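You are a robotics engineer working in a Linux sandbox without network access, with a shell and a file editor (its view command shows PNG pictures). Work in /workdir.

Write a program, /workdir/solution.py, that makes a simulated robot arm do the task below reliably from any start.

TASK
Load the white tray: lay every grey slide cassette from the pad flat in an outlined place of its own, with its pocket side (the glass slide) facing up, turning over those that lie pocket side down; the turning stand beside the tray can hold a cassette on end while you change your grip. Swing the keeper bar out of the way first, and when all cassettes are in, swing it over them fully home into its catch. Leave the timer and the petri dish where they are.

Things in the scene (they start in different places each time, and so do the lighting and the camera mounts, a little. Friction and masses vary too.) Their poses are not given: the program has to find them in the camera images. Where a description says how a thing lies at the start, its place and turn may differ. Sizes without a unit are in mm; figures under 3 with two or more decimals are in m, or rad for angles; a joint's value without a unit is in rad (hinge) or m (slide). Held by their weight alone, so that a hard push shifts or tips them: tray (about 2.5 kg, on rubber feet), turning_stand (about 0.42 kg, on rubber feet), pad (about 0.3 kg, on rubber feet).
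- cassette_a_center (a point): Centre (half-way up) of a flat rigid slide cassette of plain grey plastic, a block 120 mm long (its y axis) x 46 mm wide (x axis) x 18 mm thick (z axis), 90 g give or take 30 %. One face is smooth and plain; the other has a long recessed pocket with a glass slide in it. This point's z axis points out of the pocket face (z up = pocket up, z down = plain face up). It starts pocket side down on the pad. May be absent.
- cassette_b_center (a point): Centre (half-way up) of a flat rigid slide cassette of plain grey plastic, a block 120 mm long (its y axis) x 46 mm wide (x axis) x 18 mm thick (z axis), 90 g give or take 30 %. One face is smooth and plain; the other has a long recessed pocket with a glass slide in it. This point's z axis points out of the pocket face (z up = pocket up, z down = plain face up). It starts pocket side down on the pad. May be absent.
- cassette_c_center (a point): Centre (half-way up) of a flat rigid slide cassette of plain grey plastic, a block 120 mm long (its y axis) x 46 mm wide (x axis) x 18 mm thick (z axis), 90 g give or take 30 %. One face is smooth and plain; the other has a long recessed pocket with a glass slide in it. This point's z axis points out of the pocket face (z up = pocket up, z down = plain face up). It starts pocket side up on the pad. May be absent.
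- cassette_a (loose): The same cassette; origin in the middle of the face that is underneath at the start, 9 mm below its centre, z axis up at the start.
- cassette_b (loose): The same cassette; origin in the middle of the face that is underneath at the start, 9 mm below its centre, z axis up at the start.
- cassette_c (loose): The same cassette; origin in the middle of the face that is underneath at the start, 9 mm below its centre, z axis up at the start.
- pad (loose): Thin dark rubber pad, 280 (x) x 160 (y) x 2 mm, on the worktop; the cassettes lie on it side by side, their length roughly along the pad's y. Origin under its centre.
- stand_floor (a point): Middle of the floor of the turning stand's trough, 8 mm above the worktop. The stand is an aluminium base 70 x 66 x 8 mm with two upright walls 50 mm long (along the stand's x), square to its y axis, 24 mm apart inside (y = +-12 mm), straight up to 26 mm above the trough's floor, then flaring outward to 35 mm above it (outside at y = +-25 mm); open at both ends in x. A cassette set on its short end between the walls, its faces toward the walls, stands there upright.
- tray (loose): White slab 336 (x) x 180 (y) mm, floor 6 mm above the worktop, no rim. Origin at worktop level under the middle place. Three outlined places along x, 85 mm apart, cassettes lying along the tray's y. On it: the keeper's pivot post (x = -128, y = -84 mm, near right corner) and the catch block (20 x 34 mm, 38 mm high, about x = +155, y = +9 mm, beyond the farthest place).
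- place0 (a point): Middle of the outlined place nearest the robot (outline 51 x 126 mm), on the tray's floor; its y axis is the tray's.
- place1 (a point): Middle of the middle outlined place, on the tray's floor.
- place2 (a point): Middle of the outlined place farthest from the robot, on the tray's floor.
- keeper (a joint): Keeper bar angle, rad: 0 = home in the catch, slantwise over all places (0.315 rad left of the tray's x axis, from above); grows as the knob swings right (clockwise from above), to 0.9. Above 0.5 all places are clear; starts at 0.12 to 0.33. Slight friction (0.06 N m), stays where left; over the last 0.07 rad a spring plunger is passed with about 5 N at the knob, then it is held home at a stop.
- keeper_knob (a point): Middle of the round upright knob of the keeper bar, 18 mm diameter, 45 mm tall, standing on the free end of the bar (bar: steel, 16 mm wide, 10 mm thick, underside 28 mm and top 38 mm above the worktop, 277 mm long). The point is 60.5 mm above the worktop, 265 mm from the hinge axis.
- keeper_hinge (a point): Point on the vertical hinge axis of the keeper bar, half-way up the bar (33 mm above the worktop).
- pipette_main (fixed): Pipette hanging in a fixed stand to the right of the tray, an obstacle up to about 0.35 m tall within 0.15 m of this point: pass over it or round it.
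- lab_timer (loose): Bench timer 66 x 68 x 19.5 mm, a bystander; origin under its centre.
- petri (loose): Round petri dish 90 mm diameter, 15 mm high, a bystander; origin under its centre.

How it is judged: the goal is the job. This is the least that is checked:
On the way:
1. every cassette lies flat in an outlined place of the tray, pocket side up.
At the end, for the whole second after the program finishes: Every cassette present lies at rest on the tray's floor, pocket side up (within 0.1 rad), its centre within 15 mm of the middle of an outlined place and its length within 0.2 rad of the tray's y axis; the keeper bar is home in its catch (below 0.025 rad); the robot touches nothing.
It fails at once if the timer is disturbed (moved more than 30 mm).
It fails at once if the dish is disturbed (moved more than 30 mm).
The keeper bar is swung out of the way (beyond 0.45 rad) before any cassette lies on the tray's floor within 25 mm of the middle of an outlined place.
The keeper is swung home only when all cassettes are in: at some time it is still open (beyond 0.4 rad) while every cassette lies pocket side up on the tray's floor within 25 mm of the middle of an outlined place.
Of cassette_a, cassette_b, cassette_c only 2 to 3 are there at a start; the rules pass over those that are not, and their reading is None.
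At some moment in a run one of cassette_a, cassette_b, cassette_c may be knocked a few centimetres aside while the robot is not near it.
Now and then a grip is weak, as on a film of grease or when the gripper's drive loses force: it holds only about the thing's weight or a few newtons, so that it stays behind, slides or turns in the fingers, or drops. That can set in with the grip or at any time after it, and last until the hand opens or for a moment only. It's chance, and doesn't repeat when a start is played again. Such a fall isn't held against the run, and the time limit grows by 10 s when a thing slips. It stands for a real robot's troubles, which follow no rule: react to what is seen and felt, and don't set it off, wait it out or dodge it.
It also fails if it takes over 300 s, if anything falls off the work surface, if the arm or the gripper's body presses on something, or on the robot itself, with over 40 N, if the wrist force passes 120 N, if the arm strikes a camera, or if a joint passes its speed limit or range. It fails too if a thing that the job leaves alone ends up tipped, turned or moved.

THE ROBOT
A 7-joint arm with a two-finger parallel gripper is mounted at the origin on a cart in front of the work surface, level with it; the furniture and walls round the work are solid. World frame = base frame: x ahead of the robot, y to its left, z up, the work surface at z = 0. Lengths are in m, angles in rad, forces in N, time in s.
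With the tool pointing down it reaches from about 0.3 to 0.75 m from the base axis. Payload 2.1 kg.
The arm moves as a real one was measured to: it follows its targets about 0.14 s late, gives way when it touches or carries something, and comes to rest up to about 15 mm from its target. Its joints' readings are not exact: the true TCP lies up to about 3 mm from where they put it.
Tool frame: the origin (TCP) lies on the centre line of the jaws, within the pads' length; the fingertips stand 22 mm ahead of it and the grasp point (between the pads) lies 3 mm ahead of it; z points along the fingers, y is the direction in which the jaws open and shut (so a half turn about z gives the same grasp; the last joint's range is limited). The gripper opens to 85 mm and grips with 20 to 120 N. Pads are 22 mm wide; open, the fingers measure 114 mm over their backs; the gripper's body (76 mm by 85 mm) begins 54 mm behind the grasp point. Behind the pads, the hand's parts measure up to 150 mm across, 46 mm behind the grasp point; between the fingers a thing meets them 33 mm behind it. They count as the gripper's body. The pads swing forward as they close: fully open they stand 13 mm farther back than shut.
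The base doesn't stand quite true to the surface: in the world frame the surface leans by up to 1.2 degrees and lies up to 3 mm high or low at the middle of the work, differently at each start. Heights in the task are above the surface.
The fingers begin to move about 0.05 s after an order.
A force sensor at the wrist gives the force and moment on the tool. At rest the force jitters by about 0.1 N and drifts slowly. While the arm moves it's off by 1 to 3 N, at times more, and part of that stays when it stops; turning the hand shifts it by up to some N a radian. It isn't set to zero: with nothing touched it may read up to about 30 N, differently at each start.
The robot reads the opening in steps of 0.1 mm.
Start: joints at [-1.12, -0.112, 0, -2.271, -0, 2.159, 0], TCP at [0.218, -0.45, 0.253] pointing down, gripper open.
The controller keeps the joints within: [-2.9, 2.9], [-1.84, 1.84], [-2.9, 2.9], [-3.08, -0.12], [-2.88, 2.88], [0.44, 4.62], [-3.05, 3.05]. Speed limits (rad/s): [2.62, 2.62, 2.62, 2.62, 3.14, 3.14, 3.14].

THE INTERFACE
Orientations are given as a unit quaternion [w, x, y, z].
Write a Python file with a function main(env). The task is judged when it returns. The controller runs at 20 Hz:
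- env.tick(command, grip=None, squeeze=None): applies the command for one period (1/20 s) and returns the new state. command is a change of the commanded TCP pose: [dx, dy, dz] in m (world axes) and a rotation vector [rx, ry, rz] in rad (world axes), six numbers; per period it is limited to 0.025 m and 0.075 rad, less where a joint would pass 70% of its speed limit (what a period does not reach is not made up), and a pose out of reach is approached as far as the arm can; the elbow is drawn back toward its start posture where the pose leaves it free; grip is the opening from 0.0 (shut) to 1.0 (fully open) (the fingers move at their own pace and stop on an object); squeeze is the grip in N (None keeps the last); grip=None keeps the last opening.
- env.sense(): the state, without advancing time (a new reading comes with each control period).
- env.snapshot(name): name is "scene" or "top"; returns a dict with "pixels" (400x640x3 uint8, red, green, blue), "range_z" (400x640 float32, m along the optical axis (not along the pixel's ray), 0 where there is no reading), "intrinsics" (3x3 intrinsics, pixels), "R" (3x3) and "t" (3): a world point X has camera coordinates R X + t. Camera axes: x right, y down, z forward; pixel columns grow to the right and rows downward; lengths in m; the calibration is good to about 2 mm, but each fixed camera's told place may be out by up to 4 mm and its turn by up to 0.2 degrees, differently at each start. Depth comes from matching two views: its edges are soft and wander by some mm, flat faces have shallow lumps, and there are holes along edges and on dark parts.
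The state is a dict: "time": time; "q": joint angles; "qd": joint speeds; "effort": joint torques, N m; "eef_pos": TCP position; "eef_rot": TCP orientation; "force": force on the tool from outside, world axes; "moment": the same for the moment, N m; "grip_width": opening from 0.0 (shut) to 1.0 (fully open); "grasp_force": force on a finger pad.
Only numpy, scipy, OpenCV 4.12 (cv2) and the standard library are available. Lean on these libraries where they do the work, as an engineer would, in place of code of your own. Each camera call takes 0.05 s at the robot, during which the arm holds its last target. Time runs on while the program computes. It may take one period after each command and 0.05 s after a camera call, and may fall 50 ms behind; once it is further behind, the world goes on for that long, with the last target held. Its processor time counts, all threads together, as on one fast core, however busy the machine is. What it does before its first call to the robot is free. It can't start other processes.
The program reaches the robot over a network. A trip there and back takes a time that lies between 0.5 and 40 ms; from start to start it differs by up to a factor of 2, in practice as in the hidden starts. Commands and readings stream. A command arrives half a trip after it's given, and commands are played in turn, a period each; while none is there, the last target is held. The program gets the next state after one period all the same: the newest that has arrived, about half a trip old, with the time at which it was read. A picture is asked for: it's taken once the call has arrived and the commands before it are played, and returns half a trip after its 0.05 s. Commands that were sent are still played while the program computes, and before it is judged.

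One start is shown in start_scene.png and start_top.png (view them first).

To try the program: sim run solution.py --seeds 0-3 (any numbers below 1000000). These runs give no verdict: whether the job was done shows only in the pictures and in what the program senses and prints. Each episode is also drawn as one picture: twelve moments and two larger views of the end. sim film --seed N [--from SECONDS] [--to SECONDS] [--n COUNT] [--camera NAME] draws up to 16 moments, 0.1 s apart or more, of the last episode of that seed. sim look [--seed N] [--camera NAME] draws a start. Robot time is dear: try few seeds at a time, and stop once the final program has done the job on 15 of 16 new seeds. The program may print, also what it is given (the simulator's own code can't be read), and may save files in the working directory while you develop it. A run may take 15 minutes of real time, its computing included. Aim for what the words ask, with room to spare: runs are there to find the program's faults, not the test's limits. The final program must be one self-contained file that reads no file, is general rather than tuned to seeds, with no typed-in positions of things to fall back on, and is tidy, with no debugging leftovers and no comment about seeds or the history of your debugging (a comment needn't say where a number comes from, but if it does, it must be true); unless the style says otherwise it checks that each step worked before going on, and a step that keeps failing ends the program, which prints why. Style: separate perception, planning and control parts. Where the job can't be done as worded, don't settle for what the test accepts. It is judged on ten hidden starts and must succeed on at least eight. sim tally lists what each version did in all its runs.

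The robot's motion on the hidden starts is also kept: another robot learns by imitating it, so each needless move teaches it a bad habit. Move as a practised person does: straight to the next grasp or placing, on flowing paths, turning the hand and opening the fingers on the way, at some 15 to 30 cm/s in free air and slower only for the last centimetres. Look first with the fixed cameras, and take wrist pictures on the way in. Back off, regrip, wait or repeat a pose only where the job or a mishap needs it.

View /workdir/start_scene.png

View /workdir/start_top.png

```bash
cd /workdir; ls -la; sim --help; sim run --help; sim look --help; sim film --help; nproc; python3 -V
```

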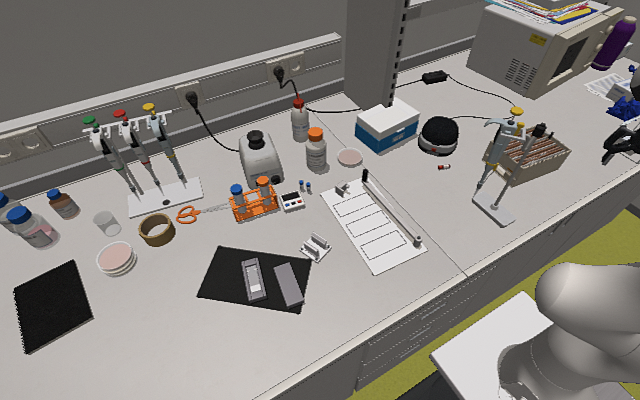

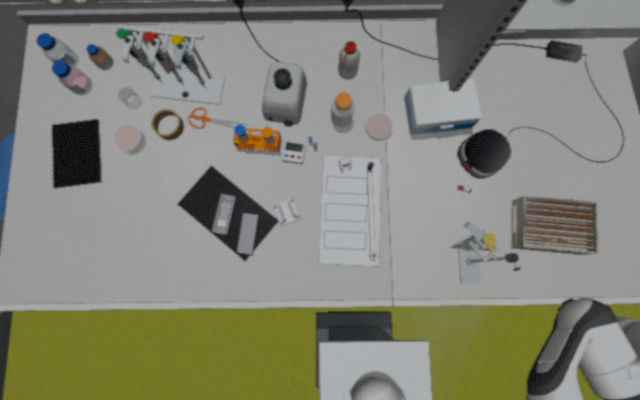

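```text
total 756
drwxr-xr-x  3 agent agent   4096 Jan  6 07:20 .
drwxr-xr-x 23 root  root    4096 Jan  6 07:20 ..
drwxr-xr-x  2 agent agent   4096 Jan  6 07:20 pics
-rw-r--r--  1 agent agent 397096 Jan  1  1970 start_scene.png
-rw-r--r--  1 agent agent 362848 Jan  1  1970 start_top.png
usage: sim [-h] {run,look,film,tally} ...

positional arguments:
  {run,look,film,tally}

options:
  -h, --help            show this help message and exit
usage: sim run [-h] [--seeds SEEDS] [--film] program

positional arguments:
  program

options:
  -h, --help     show this help message and exit
  --seeds SEEDS
  --film
usage: sim look [-h] [--seed SEED] [--camera CAMERA]

options:
  -h, --help       show this help message and exit
  --seed SEED
  --camera CAMERA
usage: sim film [-h] [--seed SEED] [--from START] [--to STOP] [--n N]
                [--camera CAMERA]

options:
  -h, --help       show this help message and exit
  --seed SEED
  --from START
  --to STOP
  --n N
  --camera CAMERA
4
Python 3.13.15
```

```bash
cd /workdir; mkdir -p dev data; cat > dev/cap.py <<'E'
import numpy as np, pickle, os, glob
def main(env):
    s=env.sense()
    d={'state':s}
    for n in ('scene','top'):
        d[n]=[env.snapshot(n) for _ in range(3)]
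    k=len(glob.glob('/workdir/data/s*.pkl'))
    import time
    name='/workdir/data/s_%.5f.pkl'%d['top'][0]['t'][0]
    pickle.dump(d,open(name,'wb'))
    print(name, s)
    for n in ('scene','top'):
        x=d[n][0]; print(x['intrinsics'],x['R'],-np.array(x['R']).T@x['t'])
    print([a for a in dir(env) if a[0]!='_'])
E
time sim run dev/cap.py --seeds 0-7; ls data pics
```

```text
seed 0: ran (1.62 s)
  peaks (forces smoothed over 0.04 s; joint_speed as a share of its limit): {'wrist_N': 0.05, 'joint_speed': 0.0}
  printed:
    /workdir/data/s_0.17950.pkl {'time': 0.0, 'q': array([-1.12000164e+00, -1.12092543e-01,  2.88383819e-05, -2.27088254e+00,
           -1.06957922e-07,  2.15904735e+00,  2.74839127e-06]), 'qd': array([-3.10349743e-03, -1.19424798e-03, -2.68165867e-03, -7.57749777e-05,
            1.23163155e-03,  5.00044498e-03,  6.42188045e-04]), 'effort': array([-1.29981364e-01, -2.64212851e+01, -2.17924458e-01,  2.29470177e+01,
            6.65399258e-01,  2.41513449e+00, -1.61563952e-02]), 'eef_pos': array([ 0.21784137, -0.45002015,  0.25351032]), 'eef_rot': array([ 6.97551363e-05,  8.47261566e-01, -5.31175886e-01,  1.08144595e-04]), 'force': array([  8.29088905,  16.20566324, -27.16174518]), 'moment': array([ 0.49857207, -0.02678696,  0.13256044]), 'grasp_force': 0.0, 'grip_width': 0.9998360655737705}
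    [[344.56481027   0.         322.21201243]
     [  0.         344.56481027 202.61461393]
     [  0.           0.           1.        ]] [[-0.57968487 -0.81441307 -0.02639691]
     [-0.63350185  0.47081682 -0.6140089 ]
     [ 0.51248498 -0.33920918 -0.78885758]] [0.06383439 0.48737943 0.84834751]
    [[446.08581355   0.         316.22511267]
     [  0.         446.08581355 186.44995529]
     [  0.           0.           1.        ]] [[ 0.00399738 -0.99995572 -0.00851897]
     [-0.98170205 -0.00230225 -0.19040952]
     [ 0.19038148  0.00912423 -0.98166779]] [0.35213978 0.16933199 1.359712  ]
    ['IKError', 'sense', 'snapshot', 'tick']
seed 1: ran (1.63 s)
  peaks (forces smoothed over 0.04 s; joint_speed as a share of its limit): {'wrist_N': 0.04, 'joint_speed': 0.0}
  printed:
    /workdir/data/s_0.17306.pkl {'time': 0.0, 'q': array([-1.11999979e+00, -1.12091641e-01,  3.07286650e-07, -2.27088346e+00,
            2.46587989e-07,  2.15905231e+00, -7.32049328e-07]), 'qd': array([-0.00272715,  0.00014637,  0.00329167,  0.00339477,  0.00207361,
            0.00286329,  0.00080185]), 'effort': array([ 4.09605866e-01, -2.65098291e+01,  3.80462089e-01,  2.29228432e+01,
            6.80151171e-01,  2.41063861e+00, -1.70515075e-02]), 'eef_pos': array([ 0.21783009, -0.45002654,  0.25350989]), 'eef_rot': array([ 6.91128960e-05,  8.47255399e-01, -5.31185723e-01,  1.10397508e-04]), 'force': array([  2.48804456, -15.25641576,  -6.99881825]), 'moment': array([ 0.04182581, -0.01037749,  0.00646147]), 'grasp_force': 0.0, 'grip_width': 0.9998360655737705}
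    [[344.56481027   0.         322.21201243]
     [  0.         344.56481027 202.61461393]
     [  0.           0.           1.        ]] [[-0.53295697 -0.8461207   0.00605299]
     [-0.66945123  0.41727928 -0.61458364]
     [ 0.51748616 -0.33159881 -0.78882844]] [0.09293128 0.51553349 0.85431978]
    [[446.08581355   0.         316.22511267]
     [  0.         446.08581355 186.44995529]
     [  0.           0.           1.        ]] [[-0.01903435 -0.99979888  0.00631574]
     [-0.9884938   0.01787029 -0.15020206]
     [ 0.15005898 -0.00910207 -0.98863515]] [0.37637114 0.17450639 1.35756827]
    ['IKError', 'sense', 'snapshot', 'tick']
seed 2: ran (1.62 s)
  peaks (forces smoothed over 0.04 s; joint_speed as a share of its limit): {'wrist_N': 0.04, 'joint_speed': 0.0}
  printed:
    /workdir/data/s_0.18657.pkl {'time': 0.0, 'q': array([-1.11999733e+00, -1.12090560e-01,  4.34208821e-05, -2.27088265e+00,
           -1.83809481e-06,  2.15905370e+00,  3.37361898e-07]), 'qd': array([ 2.03082963e-03,  1.18251726e-03,  1.80514138e-03, -2.75982145e-03,
            1.41297775e-03,  9.20079864e-04,  5.32705682e-05]), 'effort': array([ -0.25777379, -26.39909674,  -0.37008141,  22.95310983,
             0.66715264,   2.41750819,  -0.0277151 ]), 'eef_pos': array([ 0.21785008, -0.45001753,  0.25350984]), 'eef_rot': array([ 7.21847299e-05,  8.47267454e-01, -5.31166494e-01,  1.09130898e-04]), 'force': array([ -0.61746931,  -5.97225513, -23.25813549]), 'moment': array([ 0.17156264, -0.33162415,  0.0781295 ]), 'grasp_force': 0.0, 'grip_width': 0.9998360655737705}
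    [[344.56481027   0.         322.21201243]
     [  0.         344.56481027 202.61461393]
     [  0.           0.           1.        ]] [[-0.54577045 -0.83783579 -0.01287641]
     [-0.6550683   0.43619637 -0.61694266]
     [ 0.52251329 -0.32827415 -0.78690276]] [0.0565122  0.48304932 0.85443505]
    [[446.08581355   0.         316.22511267]
     [  0.         446.08581355 186.44995529]
     [  0.           0.           1.        ]] [[-0.02861751 -0.99935667 -0.02161653]
     [-0.98166204  0.03217506 -0.18789468]
     [ 0.18846931  0.01584305 -0.98195128]] [0.33358177 0.14730726 1.37894712]
    ['IKError', 'sense', 'snapshot', 'tick']
seed 3: ran (1.62 s)
  peaks (forces smoothed over 0.04 s; joint_speed as a share of its limit): {'wrist_N': 0.04, 'joint_speed': 0.0}
  printed:
    /workdir/data/s_0.17843.pkl {'time': 0.0, 'q': array([-1.11999891e+00, -1.12094347e-01,  5.03966720e-05, -2.27088136e+00,
            2.67643786e-06,  2.15905486e+00,  9.22464063e-07]), 'qd': array([ 3.31859747e-04,  2.20130462e-03, -7.24494874e-04, -1.61810292e-03,
           -9.33317492e-05, -2.11492208e-03,  1.36616163e-04]), 'effort': array([-5.38473159e-01, -2.67673669e+01, -6.82278877e-01,  2.28139524e+01,
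            6.56581058e-01,  2.39379468e+00, -1.25049387e-02]), 'eef_pos': array([ 0.2178536 , -0.45001708,  0.25351242]), 'eef_rot': array([ 7.25810445e-05,  8.47268053e-01, -5.31165537e-01,  1.12564755e-04]), 'force': array([ 7.59051098, -0.14298467,  0.48919074]), 'moment': array([-0.01014828, -0.104538  ,  0.05062617]), 'grasp_force': 0.0, 'grip_width': 0.9998360655737705}
    [[344.56481027   0.         322.21201243]
     [  0.         344.56481027 202.61461393]
     [  0.           0.           1.        ]] [[-5.17416778e-01 -8.55733455e-01  3.61814016e-04]
     [-6.65209908e-01  4.01951216e-01 -6.29230481e-01]
     [ 5.38308142e-01 -3.25815090e-01 -7.77218677e-01]] [0.05153103 0.50121642 0.84554643]
    [[446.08581355   0.         316.22511267]
     [  0.         446.08581355 186.44995529]
     [  0.           0.           1.        ]] [[-0.01222238 -0.99985301 -0.01202384]
     [-0.98112303  0.01431261 -0.19285423]
     [ 0.19299797  0.00943972 -0.98115375]] [0.32667588 0.1580013  1.36850762]
    ['IKError', 'sense', 'snapshot', 'tick']
seed 4: ran (1.62 s)
  peaks (forces smoothed over 0.04 s; joint_speed as a share of its limit): {'wrist_N': 0.03, 'joint_speed': 0.0}
  printed:
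    /workdir/data/s_0.17795.pkl {'time': 0.0, 'q': array([-1.11999928e+00, -1.12092764e-01,  1.04081496e-06, -2.27088040e+00,
            7.32824571e-07,  2.15905298e+00, -2.93708599e-06]), 'qd': array([-0.0008825 , -0.0013314 , -0.00170957,  0.00056557,  0.00108668,
           -0.00067144, -0.00058732]), 'effort': array([  0.32633713, -26.64220979,   0.27269048,  22.87548318,
             0.66510211,   2.41289357,  -0.03110812]), 'eef_pos': array([ 0.21783137, -0.45002759,  0.2535119 ]), 'eef_rot': array([ 7.02635834e-05,  8.47256242e-01, -5.31184378e-01,  1.12536317e-04]), 'force': array([-18.76352947,  -1.46703703,  -5.73449263]), 'moment': array([-0.06028664,  0.49971666,  0.14215708]), 'grasp_force': 0.0, 'grip_width': 0.9998360655737705}
    [[344.56481027   0.         322.21201243]
     [  0.         344.56481027 202.61461393]
     [  0.           0.           1.        ]] [[-0.55351836 -0.83271439  0.01428874]
     [-0.66435477  0.43113067 -0.61053999]
     [ 0.50224512 -0.34743788 -0.79185652]] [0.08535968 0.52060306 0.87406041]
    [[446.08581355   0.         316.22511267]
     [  0.         446.08581355 186.44995529]
     [  0.           0.           1.        ]] [[-0.03108973 -0.99949045  0.00722958]
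     [-0.98302203  0.02926725 -0.18113838]
     [ 0.18083449 -0.01273838 -0.98343105]] [0.37160586 0.17629577 1.3570554 ]
    ['IKError', 'sense', 'snapshot', 'tick']
seed 5: ran (1.62 s)
  peaks (forces smoothed over 0.04 s; joint_speed as a share of its limit): {'wrist_N': 0.05, 'joint_speed': 0.0}
  printed:
    /workdir/data/s_0.17733.pkl {'time': 0.0, 'q': array([-1.11999894e+00, -1.12091503e-01,  3.58313438e-05, -2.27088691e+00,
            9.42509796e-07,  2.15905015e+00, -3.48304036e-06]), 'qd': array([-1.49279406e-03, -2.80085584e-03,  9.42925812e-04, -9.80692460e-05,
            1.20294667e-03, -4.06717648e-03, -1.54790967e-03]), 'effort': array([-1.95950683e-01, -2.62876516e+01, -3.00435061e-01,  2.29780449e+01,
            6.62620303e-01,  2.42428166e+00, -1.17480269e-02]), 'eef_pos': array([ 0.21784533, -0.45001699,  0.25350807]), 'eef_rot': array([ 6.90214907e-05,  8.47265629e-01, -5.31169406e-01,  1.07060402e-04]), 'force': array([  3.82094072, -19.10205347,  -3.69433824]), 'moment': array([-1.30186288, -0.15560979, -0.51357127]), 'grasp_force': 0.0, 'grip_width': 0.9998360655737705}
    [[344.56481027   0.         322.21201243]
     [  0.         344.56481027 202.61461393]
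     [  0.           0.           1.        ]] [[-0.54207162 -0.84003819 -0.02223041]
     [-0.63775528  0.4284779  -0.64005851]
     [ 0.54719883 -0.33277999 -0.7680045 ]] [0.06980086 0.50865029 0.84929158]
    [[446.08581355   0.         316.22511267]
     [  0.         446.08581355 186.44995529]
     [  0.           0.           1.        ]] [[-0.01824882 -0.99969438 -0.01667689]
     [-0.98024698  0.02117417 -0.19664059]
     [ 0.19693361  0.01275901 -0.9803338 ]] [0.33000559 0.14834261 1.37996492]
    ['IKError', 'sense', 'snapshot', 'tick']
seed 6: ran (1.62 s)
  peaks (forces smoothed over 0.04 s; joint_speed as a share of its limit): {'wrist_N': 0.05, 'joint_speed': 0.0}
  printed:
    /workdir/data/s_0.14741.pkl {'time': 0.0, 'q': array([-1.12000162e+00, -1.12093143e-01,  4.14398891e-07, -2.27088302e+00,
           -2.22439652e-06,  2.15905268e+00, -3.69791204e-07]), 'qd': array([ 0.00022213, -0.00157724, -0.00123015,  0.00071442,  0.00041964,
           -0.00036488,  0.00046178]), 'effort': array([ 3.10176199e-01, -2.64306797e+01,  2.53036479e-01,  2.29399053e+01,
            6.61256857e-01,  2.41940099e+00, -2.47715880e-02]), 'eef_pos': array([ 0.21782912, -0.45002745,  0.25351087]), 'eef_rot': array([ 7.06013674e-05,  8.47255209e-01, -5.31186026e-01,  1.10825092e-04]), 'force': array([-8.57105395, 21.4798151 ,  2.41346354]), 'moment': array([ 0.65965844,  0.33914987, -0.67459138]), 'grasp_force': 0.0, 'grip_width': 0.9998360655737705}
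    [[344.56481027   0.         322.21201243]
     [  0.         344.56481027 202.61461393]
     [  0.           0.           1.        ]] [[-0.57037849 -0.82133895 -0.00840924]
     [-0.64550809  0.45455675 -0.61375685]
     [ 0.50792488 -0.34464547 -0.78945033]] [0.09325293 0.51995232 0.87833034]
    [[446.08581355   0.         316.22511267]
     [  0.         446.08581355 186.44995529]
     [  0.           0.           1.        ]] [[ 0.02273395 -0.99972669 -0.00545161]
     [-0.98563337 -0.02149994 -0.16752497]
     [ 0.16736198  0.0091818  -0.98585276]] [0.35787557 0.14803078 1.38614427]
    ['IKError', 'sense', 'snapshot', 'tick']
seed 7: ran (1.62 s)
  peaks (forces smoothed over 0.04 s; joint_speed as a share of its limit): {'wrist_N': 0.04, 'joint_speed': 0.0}
  printed:
    /workdir/data/s_0.15537.pkl {'time': 0.0, 'q': array([-1.12000109e+00, -1.12090573e-01,  5.61689750e-05, -2.27088618e+00,
            6.09908753e-07,  2.15904956e+00, -4.87690567e-07]), 'qd': array([ 7.63668915e-05,  4.79298052e-04,  2.63969900e-03, -1.76317889e-03,
            9.52008386e-04,  1.38462062e-03, -7.01165102e-04]), 'effort': array([-4.04418173e-01, -2.64162207e+01, -5.63337285e-01,  2.29602045e+01,
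            6.58696910e-01,  2.40401065e+00, -1.46094001e-02]), 'eef_pos': array([ 0.21785327, -0.45001323,  0.25350788]), 'eef_rot': array([ 6.98941194e-05,  8.47269678e-01, -5.31162947e-01,  1.06053003e-04]), 'force': array([  4.49736185, -15.1016907 ,   1.70441552]), 'moment': array([-0.36558266, -0.11791217, -0.14351943]), 'grasp_force': 0.0, 'grip_width': 0.9998360655737705}
    [[344.56481027   0.         322.21201243]
     [  0.         344.56481027 202.61461393]
     [  0.           0.           1.        ]] [[-0.54473522 -0.83815689 -0.02750572]
     [-0.62548973  0.4279286  -0.65241069]
     [ 0.55859301 -0.33818654 -0.75736631]] [0.04226352 0.48815777 0.84169987]
    [[446.08581355   0.         316.22511267]
     [  0.         446.08581355 186.44995529]
     [  0.           0.           1.        ]] [[-0.016567   -0.99982727  0.00842405]
     [-0.98320903  0.01475916 -0.18188507]
     [ 0.18172932 -0.01129589 -0.98328371]] [0.34309111 0.16108188 1.34935903]
    ['IKError', 'sense', 'snapshot', 'tick']
8 run
data:
s_0.14741.pkl
s_0.15537.pkl
s_0.17306.pkl
s_0.17733.pkl
s_0.17795.pkl
s_0.17843.pkl
s_0.17950.pkl
s_0.18657.pkl

pics:

real	0m22.976s
user	0m0.022s
sys	0m0.016s
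```

```bash
cd /workdir; cd data; i=0; for n in 0.17950 0.17306 0.18657 0.17843 0.17795 0.17733 0.14741 0.15537; do mv s_$n.pkl seed$i.pkl; i=$((i+1)); done; cd ..
cat > dev/ortho.py <<'E'
import numpy as np, pickle, cv2
from scipy.interpolate import griddata
def cloud(s):
    z=np.asarray(s['range_z']); K=np.asarray(s['intrinsics']); R=np.asarray(s['R']); t=np.asarray(s['t'])
    v,u=np.mgrid[:400,:640]
    P=np.stack([(u-K[0,2])/K[0,0]*z,(v-K[1,2])/K[1,1]*z,z],-1)
    return (P-t)@R, z>0
def ortho(s,img,h=0,res=0.001,x0=0.25,x1=0.85,y0=-0.25,y1=0.65):
    X,Y=np.meshgrid(np.arange(x1,x0,-res),np.arange(y1,y0,-res),indexing='ij')
    P=np.stack([X,Y,0*X+h],-1)@np.asarray(s['R']).T+s['t']
    p=P@np.asarray(s['intrinsics']).T
    return cv2.remap(img,(p[...,0]/p[...,2]).astype('f4'),(p[...,1]/p[...,2]).astype('f4'),cv2.INTER_CUBIC)
if __name__=='__main__':
  for g in range(2):
    rows=[]
    for i in range(4*g,4*g+4):
        d=pickle.load(open(f'data/seed{i}.pkl','rb'))
        rows.append(np.hstack([ortho(d[n][0],d[n][0]['pixels'][...,::-1].copy(),0.01,0.00125) for n in('scene','top')]))
    cv2.imwrite(f'pics/o{g}.png',np.vstack(rows))
  d=pickle.load(open('data/seed0.pkl','rb'))
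  rows=[]
  for n in ('scene','top'):
    r=[]
    for s in d[n][:2]:
        P,ok=cloud(s)
        im=cv2.applyColorMap(np.clip((P[...,2]+0.015)/0.07*255,0,255).astype('u1'),cv2.COLORMAP_TURBO); im[~ok]=0
        r.append(ortho(s,im,0.01))
    rows.append(np.hstack(r))
  cv2.imwrite('pics/d.png',np.vstack(rows))
E
python3 dev/ortho.py; ls pics
```

View /workdir/pics/o0.png

View /workdir/pics/o1.png

View /workdir/pics/d.png

```text
d.png
o0.png
o1.png
```

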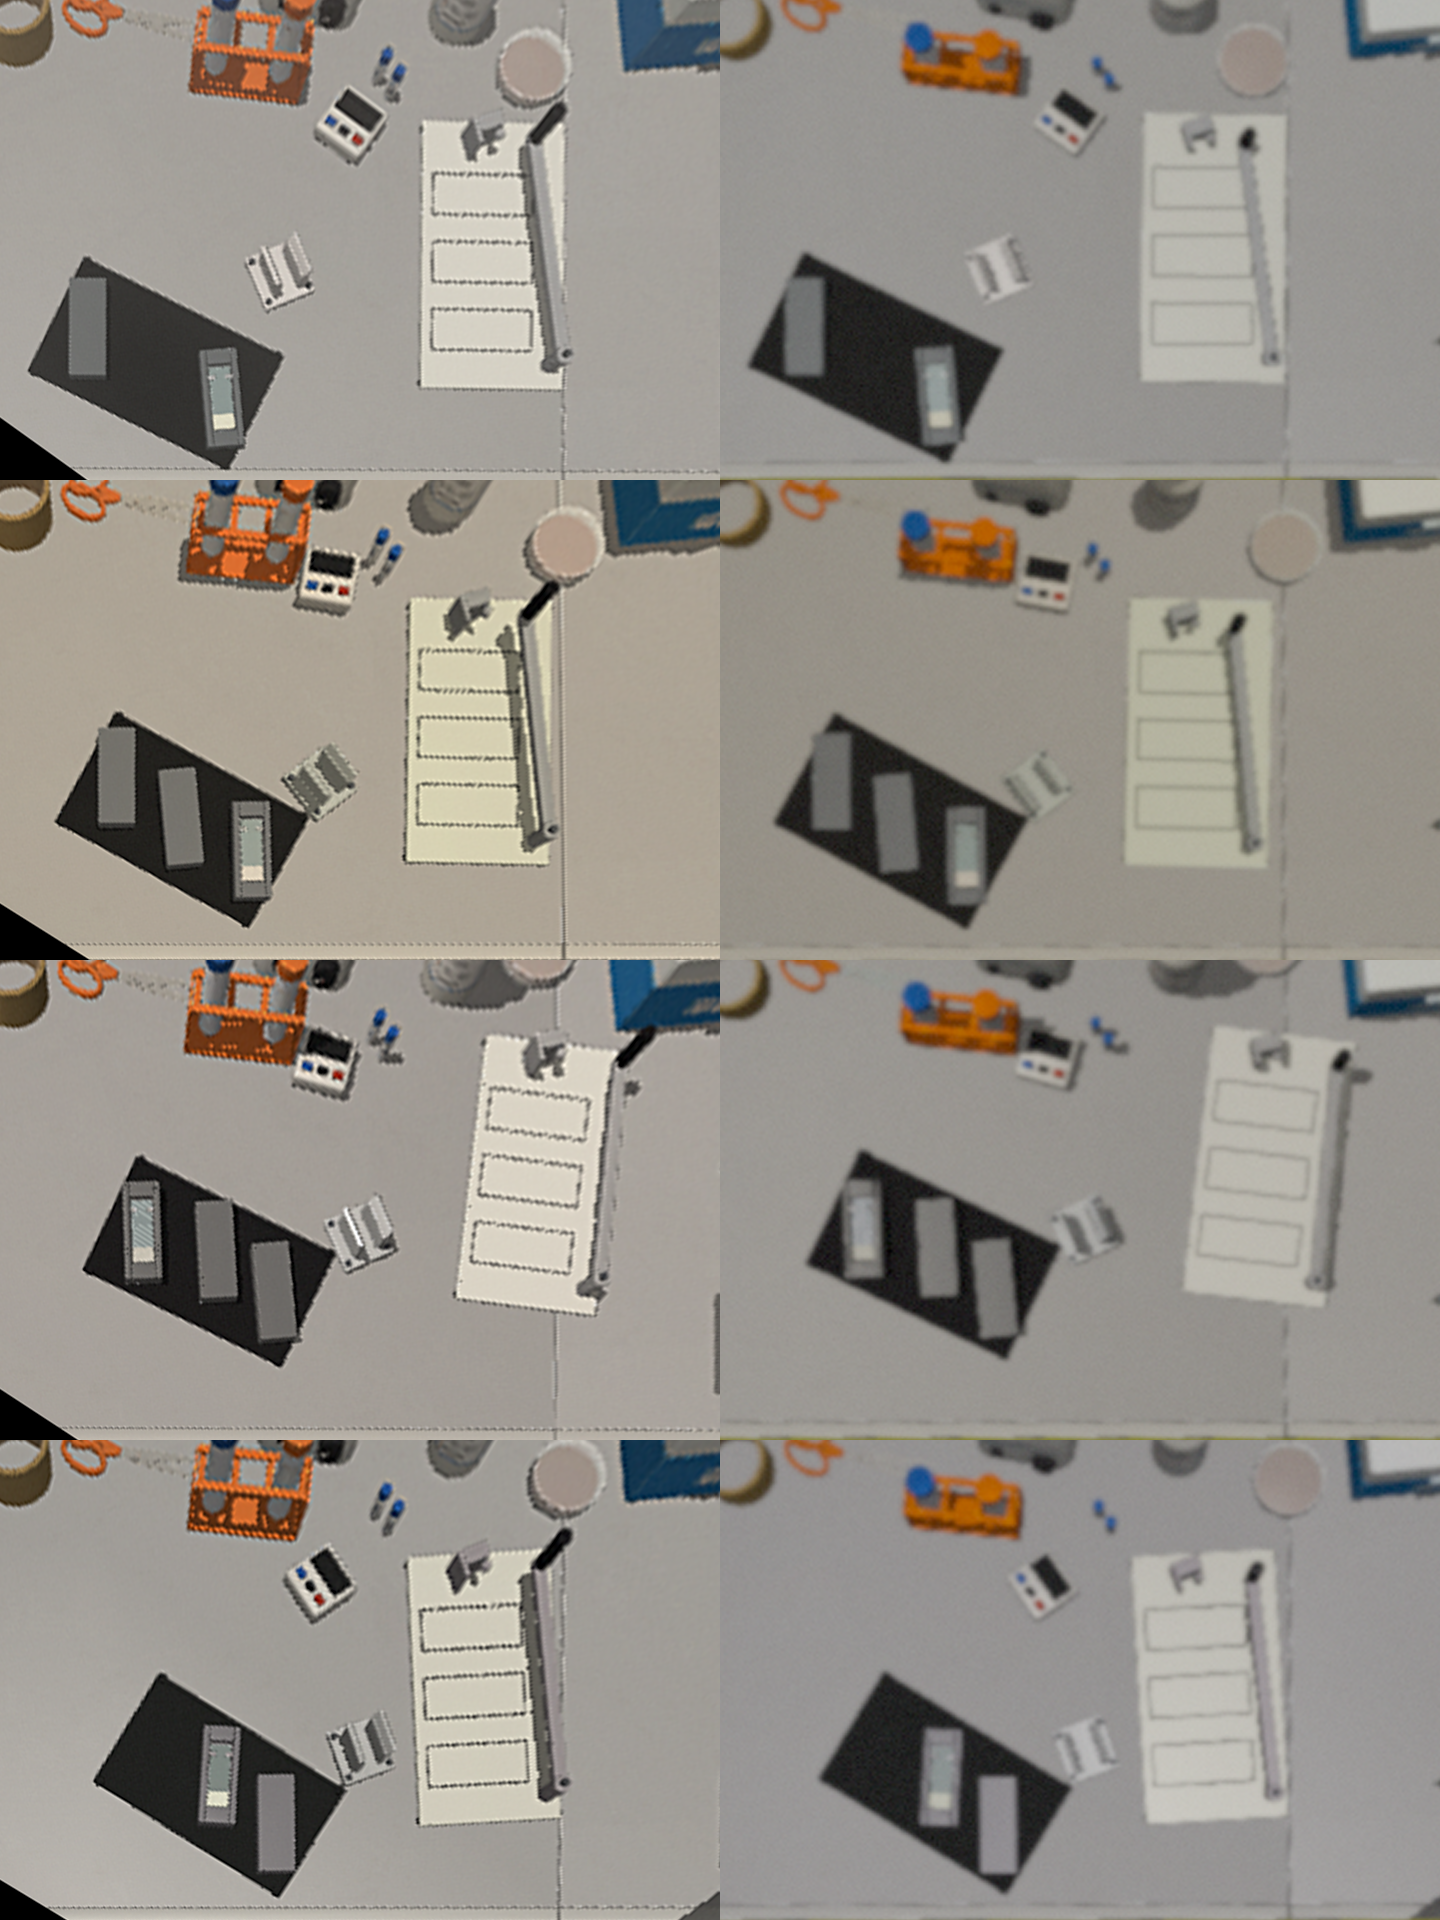

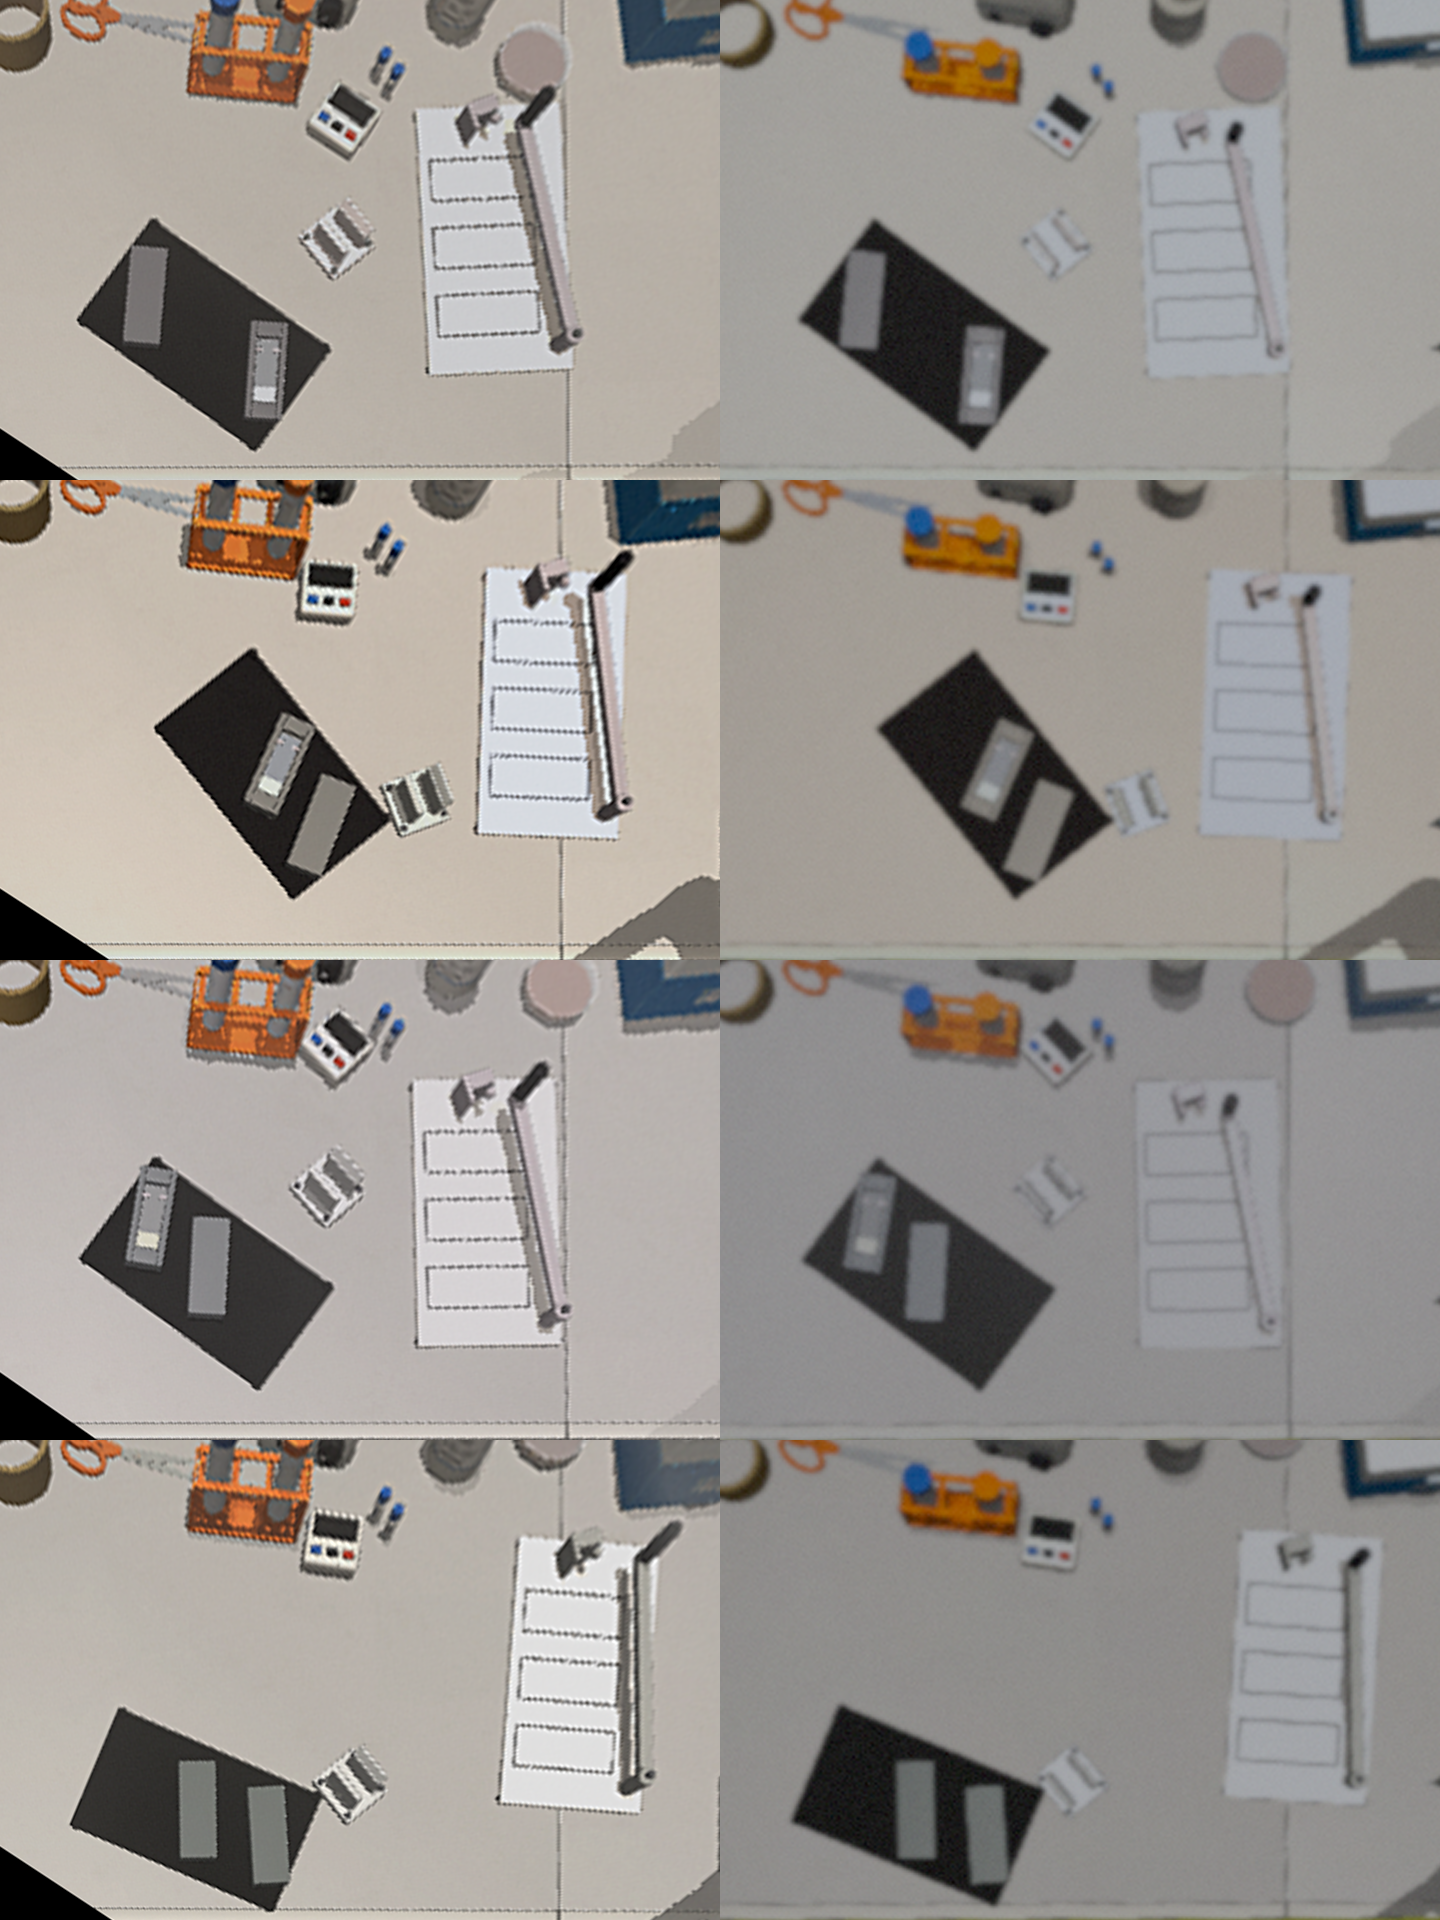

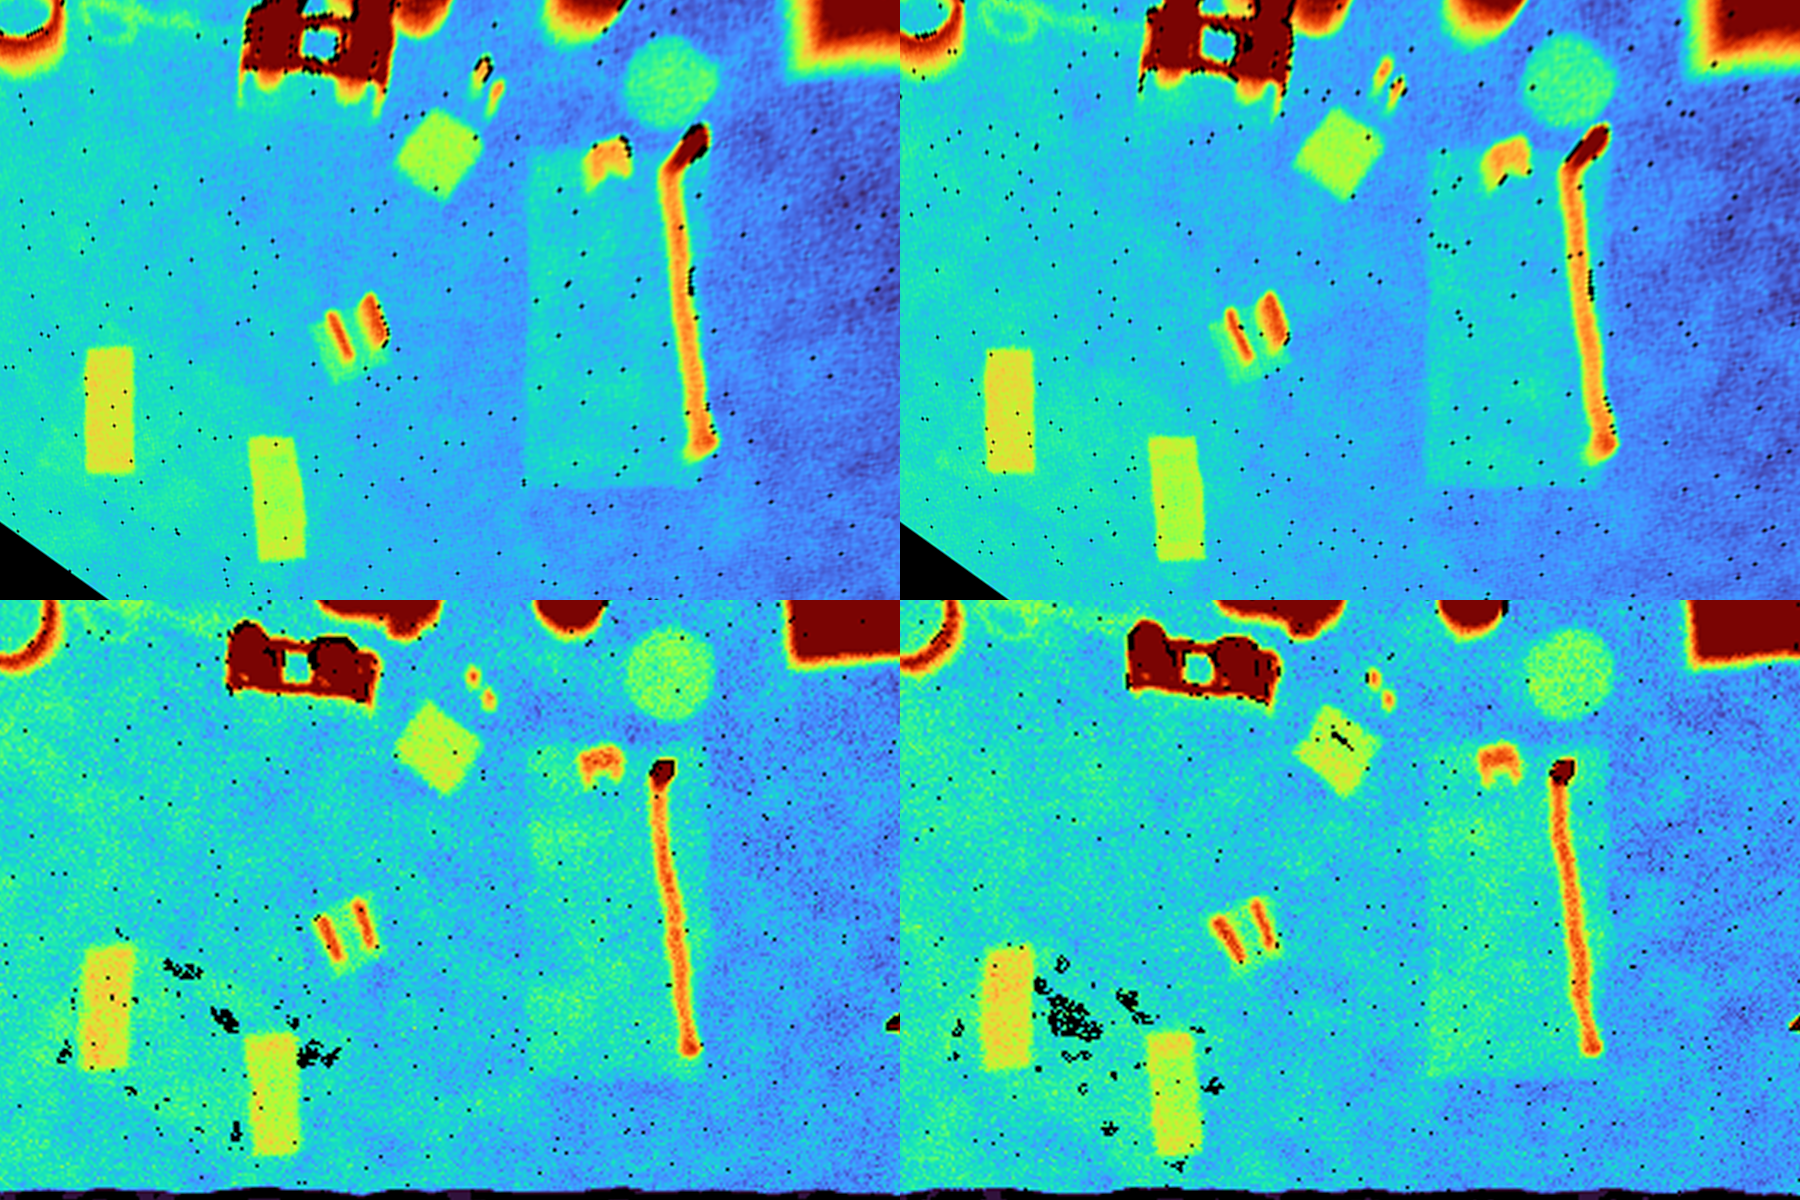

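```bash
cd /workdir; cat > dev/dyn.py <<'E'
import numpy as np, pickle
from scipy.spatial.transform import Rotation as Ro
def rot(s): return Ro.from_quat(np.roll(s['eef_rot'],-1))
def hand(yaw,tilt):
    return Ro.from_euler('z',yaw)*Ro.from_euler('y',tilt)*Ro.from_euler('x',np.pi)
def main(env):
    s=env.sense(); p=np.array(s['eef_pos']); R=rot(s); log=[]; snaps=[]
    def tick(p1,R1,g=None):
        nonlocal p,R,s
        s=env.tick(np.r_[p1-p,(R1*R.inv()).as_rotvec()],g); p,R=p1,R1
        log.append((p.copy(),R.as_quat(),dict(s)))
    def go(p1,R1,T,g=None,snap=True):
        p0,R0=p.copy(),R; w=(R1*R0.inv()).as_rotvec(); n=int(T*20)
        for i in range(1,n+1):
            u=i/n; u=u**3*(10-15*u+6*u*u)
            tick(p0+u*(np.array(p1)-p0),Ro.from_rotvec(w*u)*R0,g)
        for i in range(16): tick(p,R)
        print(np.round((s['eef_pos']-p)*1e3,1),np.round((rot(s)*R.inv()).as_rotvec(),3),np.round(s['q'],2),np.round(s['force'],1),np.round(s['moment'],2),s['grip_width'],s['time'])
        if snap: snaps.append((dict(s),env.snapshot('scene'),env.snapshot('top')))
    go([0.36,-0.05,0.25],hand(-0.3,0),2.5,snap=False)
    go([0.66,-0.02,0.12],hand(0,0),2,0.5)
    go([0.40,0.40,0.08],hand(0,np.pi/4),3,0.75)
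    go([0.50,0.29,0.15],hand(-1.1,-np.pi/4),2.5)
    go([0.50,0.29,0.10],hand(-1.1,-np.pi/4),1,1.0)
    go([0.50,0.29,0.10],hand(-1.1,np.pi/4),2.2,0.0)
    go([0.52,0.04,0.10],hand(-1.57,-np.pi/4),2.5,0.54)
    for d in ([.005,0,0],[.005,0,0],[-.005,0,0],[-.005,0,0],[0,.005,0],[0,.005,0],[0,-.005,0],[0,0,.005],[0,0,.005],[0,0,-.005],[0,0,-.005]):
        go(p+d,R,.3,snap=False)
    pickle.dump((log,snaps),open('/workdir/data/dyn.pkl','wb'))
E
sim run dev/dyn.py --seeds 0; ls -R run pics
```

```text
seed 0: ran (35.34 s)
  peaks (forces smoothed over 0.04 s; joint_speed as a share of its limit): {'wrist_N': 0.89, 'joint_speed': 0.55}
  printed:
    [-0.   0.   0.8] [0.01  0.002 0.008] [-0.37 -0.55  0.22 -2.68  0.15  2.13  0.03] [  5.7  15.5 -27.3] [ 0.3  -0.03  0.04] 0.9998360655737705 3.3
    [-3.  -0.4 -2.9] [-0.003 -0.005 -0.011] [-0.13  0.51  0.11 -1.79 -0.07  2.3   0.03] [  5.   15.3 -27.2] [ 0.28 -0.04  0.  ] 0.5005854800936769 6.1
    [ 0.6 -5.6 -3.2] [ 0.006 -0.015  0.011] [ 0.41  0.81  0.24 -1.46  0.25  1.61  0.53] [  5.3  14.7 -25.3] [ 0.16 -1.55 -0.39] 0.7502107728337236 10.0083
    [-3.4 -1.8 -4.1] [0.023 0.027 0.005] [ 1.02  0.44 -0.26 -1.94 -0.67  2.    2.25] [  8.6  15.4 -29.1] [1.73 0.75 0.47] 0.7502107728337236 13.4167
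    [-3.8 -3.3 -2. ] [ 0.009  0.025 -0.003] [ 1.02  0.53 -0.27 -1.93 -0.67  2.05  2.31] [  8.5  15.2 -29.1] [1.74 0.76 0.46] 0.9998360655737705 15.3167
    [-2.9 -2.6 -3. ] [-0.028 -0.004 -0.001] [ 0.07  0.49  0.22 -2.    0.78  2.13  0.84] [  8.3  15.8 -25.1] [-0.98 -0.71 -0.25] 0.0 18.425
    [-4.   1.1 -3.6] [0.031 0.015 0.002] [ 0.59  0.41 -0.25 -2.12 -0.7   2.09  2.4 ] [  9.6  14.9 -29. ] [1.96 0.01 0.38] 0.540632318501171 21.8333
    [-4.3  1.4 -3. ] [0.029 0.01  0.001] [ 0.59  0.42 -0.26 -2.1  -0.7   2.09  2.4 ] [  9.7  14.7 -29.1] [ 1.98 -0.    0.37] 0.540632318501171 23.0417
    [-4.2  1.4 -2.9] [ 0.026  0.005 -0.   ] [ 0.59  0.43 -0.26 -2.09 -0.7   2.08  2.4 ] [  9.6  14.5 -29.1] [ 1.98 -0.    0.38] 0.540632318501171 24.1417
    [ 0.4  1.3 -2.8] [ 0.025  0.006 -0.001] [ 0.59  0.43 -0.26 -2.09 -0.7   2.08  2.4 ] [  9.5  14.6 -28.9] [1.97 0.   0.35] 0.540632318501171 25.2417
    [ 3.9  2.1 -3.2] [0.022 0.009 0.001] [ 0.59  0.43 -0.26 -2.09 -0.7   2.08  2.4 ] [  9.6  14.5 -28.9] [1.95 0.03 0.38] 0.540632318501171 26.3417
    [ 3.   0.6 -2.9] [0.019 0.01  0.006] [ 0.6   0.43 -0.26 -2.09 -0.7   2.08  2.4 ] [  9.6  14.6 -29.1] [ 2.   -0.    0.38] 0.540632318501171 27.4417
    [ 2.1 -0.8 -2.7] [0.017 0.009 0.01 ] [ 0.61  0.43 -0.26 -2.09 -0.7   2.07  2.4 ] [  9.6  14.6 -29.1] [1.96 0.01 0.37] 0.540632318501171 28.5417
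    [ 2.2  2.9 -2.4] [0.016 0.008 0.008] [ 0.61  0.43 -0.26 -2.09 -0.7   2.07  2.4 ] [  9.6  14.6 -29.1] [1.98 0.03 0.38] 0.540632318501171 29.6417
    [ 1.6  2.2 -7.2] [0.013 0.01  0.006] [ 0.61  0.43 -0.26 -2.09 -0.7   2.07  2.4 ] [  9.6  14.7 -29. ] [1.98 0.01 0.38] 0.540632318501171 30.7417
    [  1.3   1.5 -10.1] [0.011 0.01  0.004] [ 0.61  0.42 -0.26 -2.09 -0.7   2.06  2.4 ] [  9.7  14.7 -29.1] [ 2.   -0.01  0.39] 0.540632318501171 31.8417
    [ 1.3  1.5 -5.1] [0.011 0.01  0.004] [ 0.61  0.42 -0.26 -2.09 -0.7   2.06  2.4 ] [  9.7  14.6 -29.2] [2.01 0.01 0.36] 0.540632318501171 32.9417
    [ 1.3  1.5 -0.1] [0.011 0.01  0.004] [ 0.61  0.42 -0.26 -2.09 -0.7   2.06  2.4 ] [  9.8  14.6 -29.1] [2.01 0.01 0.37] 0.540632318501171 34.0417
seed 0 drawn, picture: /workdir/pics/film_9_0.png
1 run
pics:
d.png
film_9_0.png
o0.png
o1.png
ls: cannot access 'run': No such file or directory
```

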